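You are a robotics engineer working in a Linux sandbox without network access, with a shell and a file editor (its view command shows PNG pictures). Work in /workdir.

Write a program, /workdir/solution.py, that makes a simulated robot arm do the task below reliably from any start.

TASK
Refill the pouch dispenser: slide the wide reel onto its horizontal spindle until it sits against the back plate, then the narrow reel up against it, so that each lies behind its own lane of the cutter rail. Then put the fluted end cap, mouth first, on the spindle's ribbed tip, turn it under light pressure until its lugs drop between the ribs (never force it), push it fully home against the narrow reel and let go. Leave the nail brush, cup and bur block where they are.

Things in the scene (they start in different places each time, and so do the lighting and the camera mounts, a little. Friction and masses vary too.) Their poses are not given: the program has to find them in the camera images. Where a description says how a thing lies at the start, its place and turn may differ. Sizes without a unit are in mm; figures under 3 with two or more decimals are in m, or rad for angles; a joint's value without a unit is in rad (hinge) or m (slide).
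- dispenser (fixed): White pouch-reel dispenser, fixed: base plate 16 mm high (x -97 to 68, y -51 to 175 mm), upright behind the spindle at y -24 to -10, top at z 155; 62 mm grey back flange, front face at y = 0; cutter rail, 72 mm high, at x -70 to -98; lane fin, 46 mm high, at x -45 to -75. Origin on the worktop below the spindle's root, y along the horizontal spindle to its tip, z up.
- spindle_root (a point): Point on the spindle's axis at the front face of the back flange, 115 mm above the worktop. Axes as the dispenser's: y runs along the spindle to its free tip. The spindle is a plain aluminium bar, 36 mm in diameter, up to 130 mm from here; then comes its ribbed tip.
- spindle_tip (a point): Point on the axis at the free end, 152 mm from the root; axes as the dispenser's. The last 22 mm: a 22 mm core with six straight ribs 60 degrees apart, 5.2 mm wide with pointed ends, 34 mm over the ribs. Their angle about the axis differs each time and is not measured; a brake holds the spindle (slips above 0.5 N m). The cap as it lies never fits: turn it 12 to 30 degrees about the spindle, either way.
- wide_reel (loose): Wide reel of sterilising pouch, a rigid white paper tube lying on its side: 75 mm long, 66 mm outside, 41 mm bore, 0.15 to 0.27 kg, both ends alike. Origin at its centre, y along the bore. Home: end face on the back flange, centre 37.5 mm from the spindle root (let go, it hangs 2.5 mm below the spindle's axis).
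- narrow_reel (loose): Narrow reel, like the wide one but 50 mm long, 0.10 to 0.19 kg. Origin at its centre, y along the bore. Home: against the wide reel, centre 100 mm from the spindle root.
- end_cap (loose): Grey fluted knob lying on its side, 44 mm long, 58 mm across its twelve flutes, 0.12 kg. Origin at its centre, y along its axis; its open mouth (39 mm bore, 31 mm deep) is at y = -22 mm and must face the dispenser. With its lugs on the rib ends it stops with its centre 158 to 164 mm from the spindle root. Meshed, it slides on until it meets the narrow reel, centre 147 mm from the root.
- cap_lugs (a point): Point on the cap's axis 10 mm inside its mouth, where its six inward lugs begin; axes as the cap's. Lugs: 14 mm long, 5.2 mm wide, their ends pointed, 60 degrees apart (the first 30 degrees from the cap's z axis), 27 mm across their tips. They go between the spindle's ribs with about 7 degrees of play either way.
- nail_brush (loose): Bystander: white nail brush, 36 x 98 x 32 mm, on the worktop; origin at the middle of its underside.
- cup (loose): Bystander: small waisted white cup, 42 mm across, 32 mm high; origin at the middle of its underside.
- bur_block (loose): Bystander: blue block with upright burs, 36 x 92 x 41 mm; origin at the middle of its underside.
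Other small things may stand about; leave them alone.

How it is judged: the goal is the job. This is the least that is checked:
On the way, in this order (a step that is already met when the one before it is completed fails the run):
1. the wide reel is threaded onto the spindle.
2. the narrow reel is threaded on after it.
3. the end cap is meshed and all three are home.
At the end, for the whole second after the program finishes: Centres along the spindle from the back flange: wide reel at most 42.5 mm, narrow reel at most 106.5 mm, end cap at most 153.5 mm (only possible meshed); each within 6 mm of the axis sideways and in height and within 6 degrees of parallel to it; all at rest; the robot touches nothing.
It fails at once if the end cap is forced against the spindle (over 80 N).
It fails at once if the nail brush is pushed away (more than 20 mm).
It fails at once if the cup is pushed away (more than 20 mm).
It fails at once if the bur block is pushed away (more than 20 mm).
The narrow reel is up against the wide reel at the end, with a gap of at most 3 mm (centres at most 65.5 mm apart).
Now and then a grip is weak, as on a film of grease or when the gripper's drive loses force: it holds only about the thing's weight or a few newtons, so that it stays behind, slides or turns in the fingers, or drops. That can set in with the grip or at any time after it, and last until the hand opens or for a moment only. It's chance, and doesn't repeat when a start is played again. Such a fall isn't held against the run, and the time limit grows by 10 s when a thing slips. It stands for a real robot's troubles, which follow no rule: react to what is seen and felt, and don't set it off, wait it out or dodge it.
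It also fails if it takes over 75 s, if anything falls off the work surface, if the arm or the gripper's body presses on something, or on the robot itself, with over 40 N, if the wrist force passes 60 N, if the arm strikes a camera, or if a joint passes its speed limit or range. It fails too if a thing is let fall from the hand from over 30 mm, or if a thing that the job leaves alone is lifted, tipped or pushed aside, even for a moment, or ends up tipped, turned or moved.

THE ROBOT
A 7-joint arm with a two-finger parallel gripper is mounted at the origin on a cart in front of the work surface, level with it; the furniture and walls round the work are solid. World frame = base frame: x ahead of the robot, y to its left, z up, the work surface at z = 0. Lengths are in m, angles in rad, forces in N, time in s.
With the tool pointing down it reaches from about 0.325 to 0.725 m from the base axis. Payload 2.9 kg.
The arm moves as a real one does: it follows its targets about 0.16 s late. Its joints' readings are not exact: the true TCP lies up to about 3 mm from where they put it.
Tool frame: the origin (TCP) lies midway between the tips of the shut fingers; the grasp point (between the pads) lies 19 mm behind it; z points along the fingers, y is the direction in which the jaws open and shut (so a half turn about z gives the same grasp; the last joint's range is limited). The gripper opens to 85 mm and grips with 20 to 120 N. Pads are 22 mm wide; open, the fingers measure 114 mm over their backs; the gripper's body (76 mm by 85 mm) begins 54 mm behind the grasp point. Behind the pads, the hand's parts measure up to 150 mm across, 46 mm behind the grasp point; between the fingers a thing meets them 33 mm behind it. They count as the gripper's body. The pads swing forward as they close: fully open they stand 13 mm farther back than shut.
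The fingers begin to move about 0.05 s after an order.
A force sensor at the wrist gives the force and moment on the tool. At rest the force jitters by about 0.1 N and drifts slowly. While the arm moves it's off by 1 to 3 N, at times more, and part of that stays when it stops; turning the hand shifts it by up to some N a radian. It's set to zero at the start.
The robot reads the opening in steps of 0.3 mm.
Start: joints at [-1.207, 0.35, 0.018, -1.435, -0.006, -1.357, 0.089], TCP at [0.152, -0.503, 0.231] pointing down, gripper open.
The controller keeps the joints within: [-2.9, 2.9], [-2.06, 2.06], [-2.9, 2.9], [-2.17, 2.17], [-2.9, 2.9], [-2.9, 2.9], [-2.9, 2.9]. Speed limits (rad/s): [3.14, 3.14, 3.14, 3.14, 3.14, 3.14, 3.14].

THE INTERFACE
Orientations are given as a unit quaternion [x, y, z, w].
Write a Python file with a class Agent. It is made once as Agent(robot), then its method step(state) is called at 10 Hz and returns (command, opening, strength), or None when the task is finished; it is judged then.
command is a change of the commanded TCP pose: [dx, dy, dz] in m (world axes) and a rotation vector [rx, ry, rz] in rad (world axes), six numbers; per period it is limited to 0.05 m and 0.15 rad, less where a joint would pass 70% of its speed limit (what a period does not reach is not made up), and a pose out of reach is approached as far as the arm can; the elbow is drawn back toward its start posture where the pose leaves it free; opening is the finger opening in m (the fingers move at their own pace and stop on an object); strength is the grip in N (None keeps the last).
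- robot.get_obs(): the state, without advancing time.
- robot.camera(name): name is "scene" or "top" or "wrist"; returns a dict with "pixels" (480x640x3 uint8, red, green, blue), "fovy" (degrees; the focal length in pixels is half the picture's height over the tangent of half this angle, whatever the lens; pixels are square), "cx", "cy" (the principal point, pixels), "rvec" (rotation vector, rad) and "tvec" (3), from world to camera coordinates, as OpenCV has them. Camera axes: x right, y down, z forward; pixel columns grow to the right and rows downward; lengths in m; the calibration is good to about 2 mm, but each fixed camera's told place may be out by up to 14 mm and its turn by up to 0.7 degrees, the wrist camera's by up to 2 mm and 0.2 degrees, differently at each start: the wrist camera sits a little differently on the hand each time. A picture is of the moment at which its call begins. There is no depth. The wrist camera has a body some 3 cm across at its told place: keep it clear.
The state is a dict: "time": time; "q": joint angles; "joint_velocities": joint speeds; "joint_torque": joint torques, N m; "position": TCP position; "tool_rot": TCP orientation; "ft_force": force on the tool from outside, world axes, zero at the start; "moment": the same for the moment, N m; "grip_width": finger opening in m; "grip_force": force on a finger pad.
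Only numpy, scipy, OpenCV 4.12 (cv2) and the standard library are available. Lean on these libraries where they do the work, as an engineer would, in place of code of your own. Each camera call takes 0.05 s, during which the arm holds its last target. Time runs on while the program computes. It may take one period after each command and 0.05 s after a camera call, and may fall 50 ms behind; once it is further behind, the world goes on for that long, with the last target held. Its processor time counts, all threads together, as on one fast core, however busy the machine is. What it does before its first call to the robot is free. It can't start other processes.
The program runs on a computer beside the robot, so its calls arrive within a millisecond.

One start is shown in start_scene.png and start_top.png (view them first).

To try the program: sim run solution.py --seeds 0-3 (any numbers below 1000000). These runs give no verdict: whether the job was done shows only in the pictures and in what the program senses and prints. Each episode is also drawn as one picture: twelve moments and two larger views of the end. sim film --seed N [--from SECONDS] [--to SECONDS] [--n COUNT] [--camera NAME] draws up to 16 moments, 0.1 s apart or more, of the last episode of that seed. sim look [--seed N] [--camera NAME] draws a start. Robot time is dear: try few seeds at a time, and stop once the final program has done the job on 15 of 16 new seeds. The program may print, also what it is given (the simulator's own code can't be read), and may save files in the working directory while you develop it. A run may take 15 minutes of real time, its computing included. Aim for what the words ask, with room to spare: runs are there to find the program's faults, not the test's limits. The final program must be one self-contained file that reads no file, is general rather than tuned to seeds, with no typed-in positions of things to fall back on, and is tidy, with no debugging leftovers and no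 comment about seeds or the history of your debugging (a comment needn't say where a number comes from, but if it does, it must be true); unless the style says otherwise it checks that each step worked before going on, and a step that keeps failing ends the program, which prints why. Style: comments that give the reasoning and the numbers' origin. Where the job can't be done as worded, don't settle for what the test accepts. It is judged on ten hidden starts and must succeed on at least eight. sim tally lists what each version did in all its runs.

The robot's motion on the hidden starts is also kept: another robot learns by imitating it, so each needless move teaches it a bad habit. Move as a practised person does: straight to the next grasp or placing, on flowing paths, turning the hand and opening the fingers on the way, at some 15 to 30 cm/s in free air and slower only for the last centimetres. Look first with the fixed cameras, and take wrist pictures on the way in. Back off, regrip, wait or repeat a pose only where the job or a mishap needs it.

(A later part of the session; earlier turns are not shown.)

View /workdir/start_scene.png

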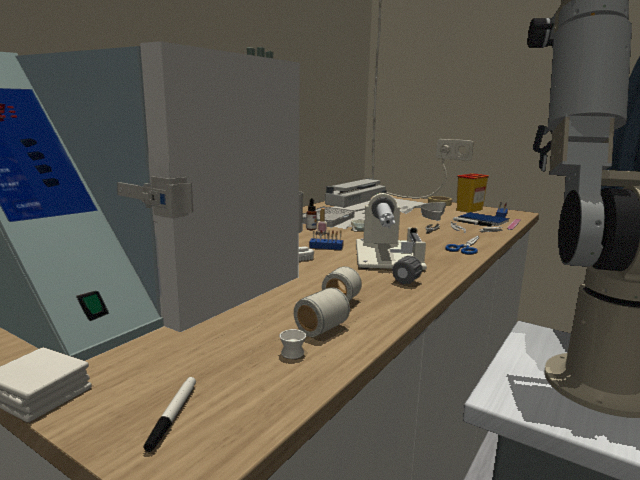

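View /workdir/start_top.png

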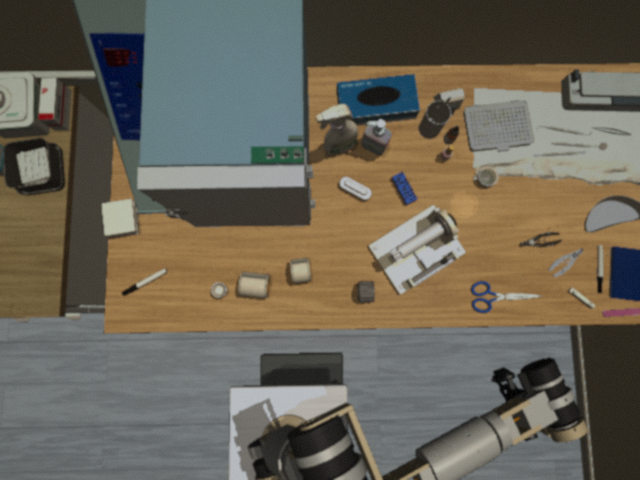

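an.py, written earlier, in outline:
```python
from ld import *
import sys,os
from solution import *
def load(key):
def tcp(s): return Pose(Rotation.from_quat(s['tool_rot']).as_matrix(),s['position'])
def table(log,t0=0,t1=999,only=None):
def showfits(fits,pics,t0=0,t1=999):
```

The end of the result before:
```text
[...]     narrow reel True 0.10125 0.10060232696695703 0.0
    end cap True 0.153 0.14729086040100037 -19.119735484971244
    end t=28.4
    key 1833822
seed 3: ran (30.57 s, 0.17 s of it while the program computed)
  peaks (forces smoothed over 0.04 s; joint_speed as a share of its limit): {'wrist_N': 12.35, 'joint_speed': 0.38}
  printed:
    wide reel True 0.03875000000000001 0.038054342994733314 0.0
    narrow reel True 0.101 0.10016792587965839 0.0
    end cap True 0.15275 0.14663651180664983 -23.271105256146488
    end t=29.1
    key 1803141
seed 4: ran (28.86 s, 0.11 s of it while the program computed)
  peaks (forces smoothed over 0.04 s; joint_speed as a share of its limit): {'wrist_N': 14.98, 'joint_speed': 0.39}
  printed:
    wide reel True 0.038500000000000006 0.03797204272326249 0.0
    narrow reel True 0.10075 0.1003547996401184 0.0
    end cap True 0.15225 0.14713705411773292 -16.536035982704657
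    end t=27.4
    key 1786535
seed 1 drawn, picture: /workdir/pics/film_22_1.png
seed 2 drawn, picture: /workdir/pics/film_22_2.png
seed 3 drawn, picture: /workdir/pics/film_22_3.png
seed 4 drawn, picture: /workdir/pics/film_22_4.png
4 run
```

```bash
cd /workdir; python3 - <<'E'
from an import *
log,fits,pics=load(1771740);table(log,22,31,['thread']);showfits(fits,pics,21.5,24)
print([(i,p['state']['time'],p['phase']) for i,p in enumerate(pics) if p['phase'].startswith('thread/wr')])
I=[i for i,p in enumerate(pics) if 'thread' in p['phase']]
sheet(pics,fits,I[:2]+I[2::4][:5]+[len(pics)-4],c=4)
log,fits,pics=load(1833822);table(log,0,31,['thread'])
E
```

View /workdir/pics/a.png

```text
23.50 thread/push            p   -2.0  191.9  116.7 cmd  180.0 off  0.0  0.0 roll   0.0 F   0.0   0.0   0.0 w 57.6 g 27 cpu 0 
23.60 thread/push            p   -1.1  187.2  116.0 cmd  176.0 off  0.0  0.0 roll   0.0 F   0.1   0.2   0.4 w 57.6 g 27 cpu 0 
23.70 thread/push            p   -0.5  182.9  115.7 cmd  172.0 off  0.0  0.0 roll   0.0 F   0.4   0.2   0.0 w 57.6 g 27 cpu 0 
23.80 thread/push            p   -0.2  178.8  115.5 cmd  168.0 off  0.0  0.0 roll   0.0 F   0.1  -0.1   0.2 w 57.6 g 27 cpu 0 
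23.90 thread/push            p   -0.0  174.7  115.4 cmd  165.3 off  0.0  0.0 roll   0.0 F   0.1   0.2   0.4 w 57.6 g 27 cpu 0 
24.00 thread/push            p   -0.0  170.9  115.3 cmd  164.1 off  0.0  0.0 roll   0.0 F   0.8   0.5   0.2 w 57.6 g 27 cpu 1 
24.10 thread/push            p   -0.1  167.8  115.2 cmd  162.9 off  0.0  0.0 roll   0.0 F  -0.3   0.2   0.2 w 57.6 g 27 cpu 0 
24.20 thread/push            p   -0.0  165.8  115.2 cmd  161.7 off  0.0  0.0 roll   0.0 F   0.1   0.3   0.6 w 57.6 g 27 cpu 0 
24.30 thread/push            p   -0.1  164.4  115.2 cmd  160.5 off  0.0  0.0 roll   0.0 F   0.2   0.1   0.5 w 57.6 g 27 cpu 0 
24.40 thread/push            p   -0.0  163.0  115.3 cmd  159.3 off  0.0  0.0 roll   0.0 F   0.2   0.3   0.1 w 57.6 g 27 cpu 0 
24.50 thread/push            p   -0.1  162.3  115.3 cmd  158.1 off  0.0  0.0 roll   0.0 F   0.5   0.5   0.4 w 57.6 g 27 cpu 0 
24.60 thread/push            p    0.0  161.8  115.2 cmd  156.9 off  0.0  0.0 roll   0.0 F  -0.0   2.1   1.3 w 57.6 g 27 cpu 0 
24.75 thread/mesh            p   -0.0  159.6  115.2 cmd  156.2 off  0.0  0.0 roll  -1.5 F   0.4   2.4   1.2 w 57.6 g 27 cpu 9 [161.5, 160.4]
24.90 thread/mesh            p    0.1  158.3  115.3 cmd  155.1 off -0.0  0.0 roll  -2.2 F  -2.0   1.9   1.6 w 57.6 g 27 cpu 8 [171.0, 158.5]
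25.05 thread/mesh            p   -0.3  157.4  115.0 cmd  154.0 off -0.0  0.1 roll  -3.0 F   0.2   2.0   2.5 w 57.6 g 27 cpu 7 [170.8, 157.8]
25.20 thread/mesh            p   -0.5  156.1  114.7 cmd  153.1 off -0.0  0.1 roll  -4.2 F   0.1   2.2   2.6 w 57.6 g 28 cpu 9 [170.8, 156.6]
25.35 thread/mesh            p   -0.6  155.1  114.5 cmd  152.9 off -0.0  0.2 roll  -7.7 F  -0.1   3.8   4.1 w 57.6 g 28 cpu 11 [163.5, 155.4]
25.50 thread/mesh            p   -0.6  155.1  114.3 cmd  153.3 off -0.1  0.8 roll -11.1 F  -3.1   8.2  12.4 w 57.6 g 29 cpu 7 [163.5, 155.1]
25.65 thread/mesh            p   -0.6  155.0  114.6 cmd  154.1 off -0.1  1.1 roll -11.9 F  -2.2  11.8   8.1 w 57.6 g 29 cpu 8 [163.5, 155.0]
25.80 thread/mesh            p   -0.7  154.9  114.7 cmd  154.8 off -0.1  1.4 roll -13.2 F  -0.7  11.1   6.5 w 57.6 g 29 cpu 6 [163.5, 154.9]
25.95 thread/mesh            p   -0.7  154.9  114.9 cmd  155.3 off -0.1  1.5 roll -16.1 F  -0.9   8.9   4.5 w 57.6 g 28 cpu 7 [171.0, 154.9]
26.10 thread/mesh            p   -0.7  155.1  115.0 cmd  155.6 off -0.1  1.6 roll -19.6 F  -0.8   7.5   3.5 w 57.6 g 28 cpu 8 [171.0, 155.0]
26.25 thread/mesh            p   -0.9  155.1  115.0 cmd  156.0 off -0.1  1.8 roll -22.6 F  -0.1   8.7   4.9 w 57.6 g 28 cpu 8 [164.0, 155.1]
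26.40 thread/mesh            p   -1.0  155.0  115.4 cmd  156.3 off -0.1  1.7 roll -26.1 F   0.4   7.4  -3.3 w 57.6 g 28 cpu 7 [164.0, 155.0]
26.55 thread/mesh            p   -2.0  155.4  116.3 cmd  156.4 off -0.1  1.3 roll -29.6 F   0.2   5.8  -8.3 w 57.3 g 29 cpu 6 [164.5, 155.3]
26.70 thread/mesh            p   -3.4  155.3  116.3 cmd  156.4 off -0.1  1.0 roll -33.1 F   1.1   4.9  -8.8 w 57.3 g 29 cpu 11 [165.0, 155.4]
26.85 thread/mesh            p   -3.6  155.3  115.8 cmd  156.4 off -0.1  0.7 roll -36.6 F   1.7   4.8  -7.3 w 57.3 g 30 cpu 7 [165.0, 155.4]
27.00 thread/mesh            p   -3.6  155.2  115.9 cmd  156.4 off -0.1  0.7 roll -40.1 F   1.3   5.1  -1.6 w 57.3 g 30 cpu 8 [165.0, 155.2]
27.15 thread/mesh            p   -2.2  154.3  116.5 cmd  155.0 off -0.1  0.7 roll -40.1 F   1.5   0.7   1.4 w 57.3 g 30 cpu 6 [164.5, 154.6]
27.30 thread/mesh            p   -2.9  154.5  115.8 cmd  153.6 off -0.1  0.7 roll -40.1 F   0.9   1.3   1.1 w 57.3 g 30 cpu 6 [164.5, 154.5]
27.45 thread/mesh            p   -2.7  154.6  115.1 cmd  152.2 off -0.1  0.7 roll -40.1 F   0.4   0.6   0.9 w 57.3 g 31 cpu 8 [164.0, 154.5]
27.60 thread/mesh            p   -2.0  154.2  115.1 cmd  150.8 off -0.1  0.7 roll -40.1 F  -0.1   1.5   0.7 w 57.3 g 30 cpu 6 [164.0, 154.5]
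27.70 thread/push            p   -1.2  153.4  115.4 cmd  148.2 off -0.1  0.7 roll -40.1 F  -0.1   1.7   0.9 w 57.3 g 30 cpu 0 
27.80 thread/push            p   -0.3  152.6  115.8 cmd  147.0 off -0.1  0.7 roll -40.1 F  -1.0   2.5   0.8 w 57.3 g 31 cpu 0 
27.90 thread/push            p   -0.1  152.1  115.9 cmd  146.7 off -0.1  0.7 roll -40.1 F  -1.8   7.2   2.2 w 57.6 g 31 cpu 0 
28.00 thread/push            p   -0.1  151.9  115.8 cmd  146.8 off -0.2  0.8 roll -40.1 F  -2.2  10.7   3.6 w 57.6 g 31 cpu 0 
28.10 thread/push            p   -0.0  151.9  115.8 cmd  147.0 off -0.2  0.9 roll -40.1 F  -2.4  12.2   4.0 w 57.6 g 31 cpu 0 
28.20 thread/push            p   -0.0  151.8  115.8 cmd  147.3 off -0.3  1.1 roll -40.1 F  -2.4  12.5   4.0 w 57.6 g 31 cpu 0 
28.30 thread/push            p   -0.0  151.8  115.7 cmd  147.6 off -0.3  1.2 roll -40.1 F  -2.5  12.3   4.1 w 57.6 g 31 cpu 0 
28.40 thread/push            p   -0.0  151.8  115.7 cmd  147.9 off -0.4  1.3 roll -40.1 F  -2.3  12.3   3.6 w 57.6 g 31 cpu 0 
28.50 thread/push            p   -0.0  151.8  115.8 cmd  148.2 off -0.4  1.4 roll -40.1 F  -2.2  12.4   3.5 w 57.6 g 31 cpu 0 
28.60 thread/push            p   -0.0  151.8  115.8 cmd  148.5 off -0.4  1.5 roll -40.1 F  -2.2  12.4   3.3 w 57.6 g 31 cpu 0 
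28.70 thread/push            p   -0.0  151.8  115.8 cmd  148.8 off -0.5  1.6 roll -40.1 F  -2.2  12.4   2.9 w 57.6 g 31 cpu 0 
28.80 thread/push            p   -0.0  151.8  115.8 cmd  149.1 off -0.5  1.6 roll -40.1 F  -2.3  12.6   2.9 w 57.6 g 31 cpu 0 
28.90 thread/push            p   -0.0  151.8  115.8 cmd  149.4 off -0.5  1.7 roll -40.1 F  -2.1  12.6   2.7 w 57.6 g 31 cpu 0 
29.00 thread/push            p   -0.0  151.8  115.8 cmd  149.7 off -0.6  1.8 roll -40.1 F  -2.1  12.6   2.7 w 57.6 g 31 cpu 0 
29.10 thread/push            p   -0.0  151.8  115.8 cmd  150.0 off -0.6  1.8 roll -40.1 F  -2.2  12.7   2.4 w 57.6 g 31 cpu 0 
29.20 thread/push            p   -0.0  151.8  115.8 cmd  150.3 off -0.6  1.8 roll -40.1 F  -2.2  12.6   2.5 w 57.6 g 31 cpu 0 
29.30 thread/push            p   -0.1  151.8  115.8 cmd  150.5 off -0.7  1.9 roll -40.1 F  -2.1  11.3   3.1 w 57.6 g 31 cpu 0 
29.40 thread/push            p   -0.0  151.9  115.8 cmd  150.5 off -0.7  2.0 roll -40.1 F  -1.9  10.3   3.5 w 57.6 g 31 cpu 0 
29.50 thread/push            p   -0.1  151.9  115.8 cmd  150.5 off -0.7  2.1 roll -40.1 F  -1.8   9.6   3.8 w 57.6 g 31 cpu 0 
29.60 thread/push            p   -0.0  151.9  115.8 cmd  150.4 off -0.7  2.3 roll -40.1 F  -1.7   9.3   4.0 w 57.6 g 31 cpu 0 
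29.70 thread/push            p   -0.0  151.9  115.7 cmd  150.3 off -0.7  2.4 roll -40.1 F  -1.7   9.4   3.7 w 57.6 g 31 cpu 1 
29.80 thread/push            p   -0.0  151.9  115.8 cmd  150.2 off -0.7  2.5 roll -40.1 F  -1.8   9.4   3.7 w 57.6 g 31 cpu 1 
29.90 thread/push            p   -0.0  151.9  115.8 cmd  150.2 off -0.7  2.6 roll -40.1 F  -1.8   9.5   3.5 w 57.6 g 31 cpu 1 
30.00 thread/push            p   -0.0  151.9  115.8 cmd  150.1 off -0.8  2.7 roll -40.1 F  -1.8   9.5   3.3 w 57.6 g 31 cpu 0 
30.10 thread/push            p   -0.0  151.9  115.8 cmd  150.0 off -0.8  2.8 roll -40.1 F  -1.9   9.6   3.4 w 57.6 g 31 cpu 0 
30.20 thread/push            p   -0.0  151.9  115.8 cmd  150.0 off -0.8  2.8 roll -40.1 F  -1.9   9.6   3.1 w 57.6 g 31 cpu 1 
30.30 thread/push            p   -0.0  151.9  115.8 cmd  149.9 off -0.8  2.9 roll -40.1 F  -1.8   9.6   3.1 w 57.6 g 31 cpu 0 
30.40 thread/push            p   -0.0  151.9  115.8 cmd  149.9 off -0.8  3.0 roll -40.1 F  -1.8   9.7   2.9 w 57.6 g 31 cpu 0 
30.50 thread/push            p   -0.1  151.9  115.8 cmd  149.9 off -0.8  3.1 roll -40.1 F  -1.8   9.8   3.0 w 57.6 g 31 cpu 0 
30.60 thread/push            p   -0.0  151.9  115.8 cmd  149.9 off -0.9  3.1 roll -40.1 F  -1.7   9.8   2.8 w 57.6 g 31 cpu 0 
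30.70 thread/push            p   -0.0  151.9  115.8 cmd  149.9 off -0.9  3.2 roll -40.1 F  -1.8   9.9   2.7 w 57.6 g 31 cpu 0 
30.80 thread/push            p   -0.0  151.9  115.8 cmd  149.9 off -0.9  3.3 roll -40.1 F  -1.8   9.9   2.7 w 57.6 g 31 cpu 0 
59 21.55 sight_held [  1.7  -1.5 -18.2] pitch -0.1 sup 0.89 doubt 0.44
60 21.70 sight_held [  1.7  -1.5 -18.1] pitch -0.1 sup 0.90 doubt 0.43
61 21.85 sight_held [  1.7  -1.5 -18.1] pitch -0.1 sup 0.90 doubt 0.43
62 22.00 sight_held [  1.8  -1.5 -18.1] pitch -0.2 sup 0.89 doubt 0.42
63 22.15 sight_held [  1.8  -1.5 -18.2] pitch -0.2 sup 0.89 doubt 0.44
64 22.30 sight_held [  1.8  -1.4 -18.2] pitch -0.2 sup 0.89 doubt 0.44
65 22.45 sight_held [  1.8  -1.5 -18.4] pitch -0.2 sup 0.90 doubt 0.45
66 22.60 sight_held [  1.8  -1.4 -18.4] pitch -0.2 sup 0.90 doubt 0.48
66 22.60 sight_dispenser [ 459.6 -322.2   -1.4] 44.3 sup 0.97 doubt 1.98
67 22.75 sight_held [  1.8  -1.5 -18.3] pitch -0.2 sup 0.90 doubt 0.44
67 22.75 sight_dispenser [ 459.7 -322.    -1.5] 44.3 sup 0.97 doubt 1.14
68 22.90 sight_held [  1.8  -1.5 -18.3] pitch -0.2 sup 0.90 doubt 0.45
68 22.90 sight_dispenser [ 459.8 -321.9   -1.5] 44.28 sup 0.96 doubt 0.59
69 23.05 sight_held [  1.8  -1.5 -18.3] pitch -0.2 sup 0.89 doubt 0.43
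69 23.05 sight_dispenser [ 459.6 -321.4   -1.3] 44.29 sup 0.97 doubt 0.50
70 23.20 sight_held [  1.8  -1.6 -18.3] pitch -0.2 sup 0.87 doubt 0.45
70 23.20 sight_dispenser [ 459.7 -321.4   -1.3] 44.32 sup 0.98 doubt 0.51
71 23.35 sight_held [  1.8  -1.5 -18.2] pitch -0.2 sup 0.90 doubt 0.43
71 23.35 sight_dispenser [ 459.8 -321.3   -1.3] 44.35 sup 0.91 doubt 0.49
[(26, 9.5, 'thread/wrist_look'), (51, 17.55, 'thread/wrist_look')]
 6.40 thread/push            p   -1.4  208.0  116.0 cmd  195.5 off  0.0  0.0 roll   0.0 F   0.0   0.0   0.0 w 65.3 g 29 cpu 0 
 6.50 thread/push            p   -1.2  202.7  115.6 cmd  191.5 off  0.0  0.0 roll   0.0 F  -0.2  -0.2   0.1 w 65.3 g 29 cpu 0 
 6.60 thread/push            p   -0.5  198.5  115.4 cmd  187.5 off  0.0  0.0 roll   0.0 F  -0.2  -0.1   0.0 w 65.3 g 29 cpu 0 
 6.70 thread/push            p   -0.1  194.5  115.3 cmd  183.5 off  0.0  0.0 roll   0.0 F   0.6   0.1  -0.2 w 65.3 g 29 cpu 0 
 6.80 thread/push            p    0.2  190.6  115.2 cmd  179.5 off  0.0  0.0 roll   0.0 F   1.0  -0.0   0.0 w 65.3 g 29 cpu 0 
 6.90 thread/push            p    0.2  186.5  115.2 cmd  173.0 off  0.0  0.0 roll   0.0 F   0.2   0.1   0.4 w 65.3 g 29 cpu 0 
 7.00 thread/push            p    0.1  182.1  115.3 cmd  164.0 off  0.0  0.0 roll   0.0 F   0.5   0.0   0.3 w 65.3 g 29 cpu 0 
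 7.10 thread/push            p    0.3  176.6  115.3 cmd  152.5 off  0.0  0.0 roll   0.0 F   0.2   0.4   0.4 w 65.3 g 29 cpu 0 
 7.20 thread/push            p    1.0  169.7  115.3 cmd  140.5 off  0.0  0.0 roll   0.0 F   0.1   0.3   0.3 w 65.3 g 29 cpu 0 
 7.30 thread/push            p    3.0  160.4  115.3 cmd  128.5 off  0.0  0.0 roll   0.0 F   0.5  -0.1   0.6 w 65.3 g 29 cpu 0 
 7.40 thread/push            p    3.0  149.1  115.2 cmd  116.5 off  0.0  0.0 roll   0.0 F   0.1   0.2   0.1 w 65.3 g 29 cpu 0 
 7.50 thread/push            p    2.5  137.1  115.2 cmd  104.5 off  0.0  0.0 roll   0.0 F   0.5   0.0   0.1 w 65.3 g 29 cpu 0 
 7.60 thread/push            p    2.6  125.2  115.2 cmd   92.5 off  0.0  0.0 roll   0.0 F   0.5  -0.2   0.7 w 65.3 g 29 cpu 0 
 7.70 thread/push            p    2.6  113.2  115.1 cmd   80.5 off  0.0  0.0 roll   0.0 F   0.5   0.2  -0.1 w 65.3 g 29 cpu 0 
 7.80 thread/push            p    2.7  101.2  115.1 cmd   69.9 off  0.0  0.0 roll   0.0 F  -0.0   0.4   0.4 w 65.3 g 29 cpu 0 
 7.90 thread/push            p    2.7   89.3  115.0 cmd   60.9 off  0.0  0.0 roll   0.0 F  -0.7  -0.2   0.3 w 65.3 g 29 cpu 1 
 8.00 thread/push            p    2.6   78.4  115.0 cmd   53.3 off  0.0  0.0 roll   0.0 F   0.4  -0.0   0.7 w 65.3 g 29 cpu 0 
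 8.10 thread/push            p    2.4   68.5  114.9 cmd   47.2 off  0.0  0.0 roll   0.0 F   0.7  -0.3   1.2 w 65.3 g 29 cpu 0 
 8.20 thread/push            p    1.9   60.0  114.8 cmd   42.6 off  0.0  0.0 roll   0.0 F   0.4  -0.2   0.3 w 65.3 g 29 cpu 0 
 8.30 thread/push            p    1.2   52.6  114.9 cmd   39.5 off  0.0  0.0 roll   0.0 F   0.4   0.3   0.2 w 65.3 g 29 cpu 0 
 8.40 thread/push            p    0.1   46.7  115.0 cmd   37.9 off  0.0  0.0 roll   0.0 F   0.7  -0.1   0.2 w 65.3 g 29 cpu 0 
 8.50 thread/push            p   -0.5   42.7  114.9 cmd   36.7 off  0.0  0.0 roll   0.0 F   1.3   0.3  -0.3 w 65.3 g 29 cpu 0 
 8.60 thread/push            p   -0.3   39.9  115.2 cmd   35.5 off  0.0  0.0 roll   0.0 F   0.5  -0.1  -0.1 w 65.3 g 29 cpu 0 
 8.70 thread/push            p   -0.2   38.3  115.3 cmd   34.3 off  0.0  0.0 roll   0.0 F   0.4   2.0   0.7 w 65.3 g 29 cpu 0 
 8.80 thread/push            p   -0.1   38.3  115.2 cmd   33.7 off -0.0  0.1 roll   0.0 F  -1.7   5.5   3.0 w 65.3 g 29 cpu 0 
15.05 thread/push            p   -3.7  190.7  115.7 cmd  183.2 off  0.0  0.0 roll   0.0 F   0.0   0.0   0.0 w 65.3 g 30 cpu 0 
15.15 thread/push            p   -2.5  188.2  115.4 cmd  179.2 off  0.0  0.0 roll   0.0 F   0.2   0.5  -0.0 w 65.3 g 30 cpu 0 
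15.25 thread/push            p    0.6  186.1  115.4 cmd  175.2 off  0.0  0.0 roll   0.0 F   0.3   0.9  -0.3 w 65.3 g 30 cpu 0 
15.35 thread/push            p    3.4  183.6  115.3 cmd  171.2 off  0.0  0.0 roll   0.0 F   1.4   1.4   0.1 w 65.3 g 30 cpu 0 
15.45 thread/push            p    2.4  179.0  115.3 cmd  167.2 off  0.0  0.0 roll   0.0 F   0.1   0.1   0.4 w 65.3 g 30 cpu 0 
15.55 thread/push            p    1.3  174.5  115.2 cmd  163.2 off  0.0  0.0 roll   0.0 F   0.3   0.6   0.2 w 65.3 g 30 cpu 0 
15.65 thread/push            p    0.7  170.2  115.2 cmd  156.7 off  0.0  0.0 roll   0.0 F   0.5   0.4  -0.0 w 65.3 g 30 cpu 0 
15.75 thread/push            p    0.3  165.7  115.2 cmd  147.7 off  0.0  0.0 roll   0.0 F   0.2   0.9   0.1 w 65.3 g 30 cpu 0 
15.85 thread/push            p    0.1  160.2  115.3 cmd  136.5 off  0.0  0.0 roll   0.0 F   0.3   1.0   0.3 w 65.3 g 30 cpu 0 
15.95 thread/push            p    0.1  152.8  115.3 cmd  126.9 off  0.0  0.0 roll   0.0 F   1.3   0.2   0.2 w 65.3 g 30 cpu 0 
16.05 thread/push            p   -1.6  142.1  115.4 cmd  118.7 off  0.0  0.0 roll   0.0 F   0.2   0.3   0.1 w 65.3 g 30 cpu 0 
16.15 thread/push            p   -1.7  132.3  115.3 cmd  112.0 off  0.0  0.0 roll   0.0 F   0.0   0.2  -0.5 w 65.3 g 30 cpu 0 
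16.25 thread/push            p   -1.6  123.5  115.3 cmd  106.8 off  0.0  0.0 roll   0.0 F   0.4   0.0  -0.0 w 65.3 g 30 cpu 0 
16.35 thread/push            p   -1.6  116.2  115.2 cmd  103.1 off  0.0  0.0 roll   0.0 F   1.0   0.1   0.3 w 65.3 g 30 cpu 0 
16.45 thread/push            p   -1.6  110.2  115.2 cmd  100.8 off  0.0  0.0 roll   0.0 F   0.5   0.3  -0.4 w 65.3 g 30 cpu 0 
16.55 thread/push            p   -1.5  105.8  115.2 cmd   99.6 off  0.0  0.0 roll   0.0 F   0.6  -0.0  -0.1 w 65.3 g 30 cpu 0 
16.65 thread/push            p   -1.5  102.7  115.2 cmd   98.4 off  0.0  0.0 roll   0.0 F   0.4   0.2  -0.1 w 65.3 g 30 cpu 0 
16.75 thread/push            p   -1.5  100.9  115.3 cmd   97.2 off  0.0  0.0 roll   0.0 F   0.1   1.1   0.4 w 65.3 g 30 cpu 0 
16.85 thread/push            p   -1.2  100.6  115.1 cmd   96.0 off  0.0  0.0 roll   0.0 F  -1.2   4.0   1.7 w 65.3 g 30 cpu 0 
23.60 thread/push            p   -1.6  192.4  116.7 cmd  180.0 off  0.0  0.0 roll   0.0 F   0.0   0.0   0.0 w 57.6 g 27 cpu 0 
23.70 thread/push            p   -0.4  187.7  115.9 cmd  176.0 off  0.0  0.0 roll   0.0 F  -0.0   0.2  -0.0 w 57.6 g 27 cpu 0 
23.80 thread/push            p   -0.1  183.2  115.5 cmd  172.0 off  0.0  0.0 roll   0.0 F  -0.3  -0.0   0.3 w 57.6 g 27 cpu 0 
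23.90 thread/push            p   -0.0  179.0  115.4 cmd  168.0 off  0.0  0.0 roll   0.0 F  -0.3   0.4   0.1 w 57.6 g 27 cpu 0 
24.00 thread/push            p    0.0  174.9  115.3 cmd  165.3 off  0.0  0.0 roll   0.0 F  -0.4   0.2  -0.5 w 57.6 g 27 cpu 0 
24.10 thread/push            p   -0.1  170.9  115.3 cmd  164.1 off  0.0  0.0 roll   0.0 F  -0.1   0.0  -0.2 w 57.6 g 27 cpu 1 
24.20 thread/push            p   -0.2  167.8  115.3 cmd  162.9 off  0.0  0.0 roll   0.0 F  -0.2  -0.1   0.1 w 57.6 g 27 cpu 0 
24.30 thread/push            p   -0.3  165.8  115.2 cmd  161.7 off  0.0  0.0 roll   0.0 F  -0.2   0.1  -0.3 w 57.6 g 27 cpu 0 
24.40 thread/push            p   -0.2  164.3  115.3 cmd  160.5 off  0.0  0.0 roll   0.0 F  -0.3  -0.0  -0.4 w 57.6 g 27 cpu 0 
24.50 thread/push            p   -0.3  163.4  115.2 cmd  159.3 off  0.0  0.0 roll   0.0 F   0.1   0.4  -0.1 w 57.6 g 27 cpu 0 
24.60 thread/push            p    0.0  163.1  115.2 cmd  158.1 off  0.0  0.0 roll   0.0 F  -0.3   1.4   0.4 w 57.6 g 27 cpu 0 
24.75 thread/mesh            p    0.2  162.8  115.0 cmd  158.4 off -0.1  0.1 roll  -3.5 F  -3.3   7.0   4.3 w 57.6 g 28 cpu 9 [162.5, 162.9]
24.90 thread/mesh            p    0.4  162.6  114.5 cmd  159.2 off -0.3  0.6 roll  -4.3 F  -4.8  11.8  10.1 w 57.6 g 28 cpu 9 [162.0, 162.7]
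25.05 thread/mesh            p    0.7  162.4  114.2 cmd  160.0 off -0.4  0.9 roll  -5.4 F  -4.1  11.5   8.2 w 57.6 g 28 cpu 7 [161.5, 162.4]
25.20 thread/mesh            p    1.0  162.3  114.2 cmd  160.4 off -0.5  1.1 roll  -8.2 F  -2.9   8.9   5.5 w 57.6 g 28 cpu 9 [161.5, 162.3]
25.35 thread/mesh            p    1.5  162.3  114.1 cmd  160.6 off -0.5  1.2 roll -11.7 F  -2.4   6.3   3.1 w 57.6 g 28 cpu 8 [161.0, 162.4]
25.50 thread/mesh            p    2.0  162.3  114.0 cmd  160.5 off -0.5  1.2 roll -15.2 F  -1.4   4.5   2.0 w 57.6 g 27 cpu 7 [161.0, 162.3]
25.65 thread/mesh            p    1.9  161.8  114.0 cmd  159.8 off -0.5  1.2 roll -16.8 F  -0.4   2.4   0.8 w 57.6 g 27 cpu 6 [160.5, 161.9]
25.80 thread/mesh            p    0.3  160.1  114.2 cmd  158.4 off -0.5  1.2 roll -16.9 F   0.1   1.6   0.3 w 57.6 g 27 cpu 5 [159.2, 160.5]
25.95 thread/mesh            p   -0.6  159.3  114.8 cmd  157.0 off -0.5  1.2 roll -16.9 F   0.2   1.1  -0.4 w 57.6 g 27 cpu 6 [158.8, 159.6]
26.10 thread/mesh            p   -0.7  158.3  115.7 cmd  155.6 off -0.5  1.2 roll -16.9 F   0.2   0.1  -0.1 w 57.6 g 27 cpu 8 [158.5, 158.7]
26.25 thread/mesh            p   -0.6  158.1  115.8 cmd  154.2 off -0.5  1.2 roll -16.9 F  -0.1   0.1  -0.2 w 57.6 g 27 cpu 6 [158.0, 158.1]
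26.40 thread/mesh            p   -0.6  158.0  115.8 cmd  152.8 off -0.5  1.2 roll -16.9 F  -0.4   0.8  -0.7 w 57.6 g 27 cpu 6 [158.0, 158.1]
26.55 thread/mesh            p    0.1  156.3  117.2 cmd  151.4 off -0.5  1.0 roll -16.9 F  -1.0   0.8  -5.4 w 57.6 g 28 cpu 8 [156.5, 156.5]
26.70 thread/mesh            p    0.3  155.0  117.2 cmd  150.9 off -0.5  0.9 roll -19.1 F  -0.7   2.8  -4.7 w 57.6 g 28 cpu 6 [156.0, 155.8]
26.80 thread/push            p    0.2  153.5  117.0 cmd  148.3 off -0.5  0.8 roll -19.1 F  -0.2   2.2  -3.2 w 57.6 g 28 cpu 1 
26.90 thread/push            p   -0.2  152.2  117.2 cmd  147.1 off -0.5  0.7 roll -19.1 F   0.8   2.2  -2.9 w 57.6 g 28 cpu 0 
27.00 thread/push            p   -0.6  150.0  116.9 cmd  145.9 off -0.5  0.7 roll -19.1 F   1.1   1.8  -1.7 w 57.6 g 28 cpu 0 
27.10 thread/push            p   -0.8  148.3  116.6 cmd  144.7 off -0.5  0.7 roll -19.1 F   1.2   1.4  -1.3 w 57.6 g 28 cpu 0
```

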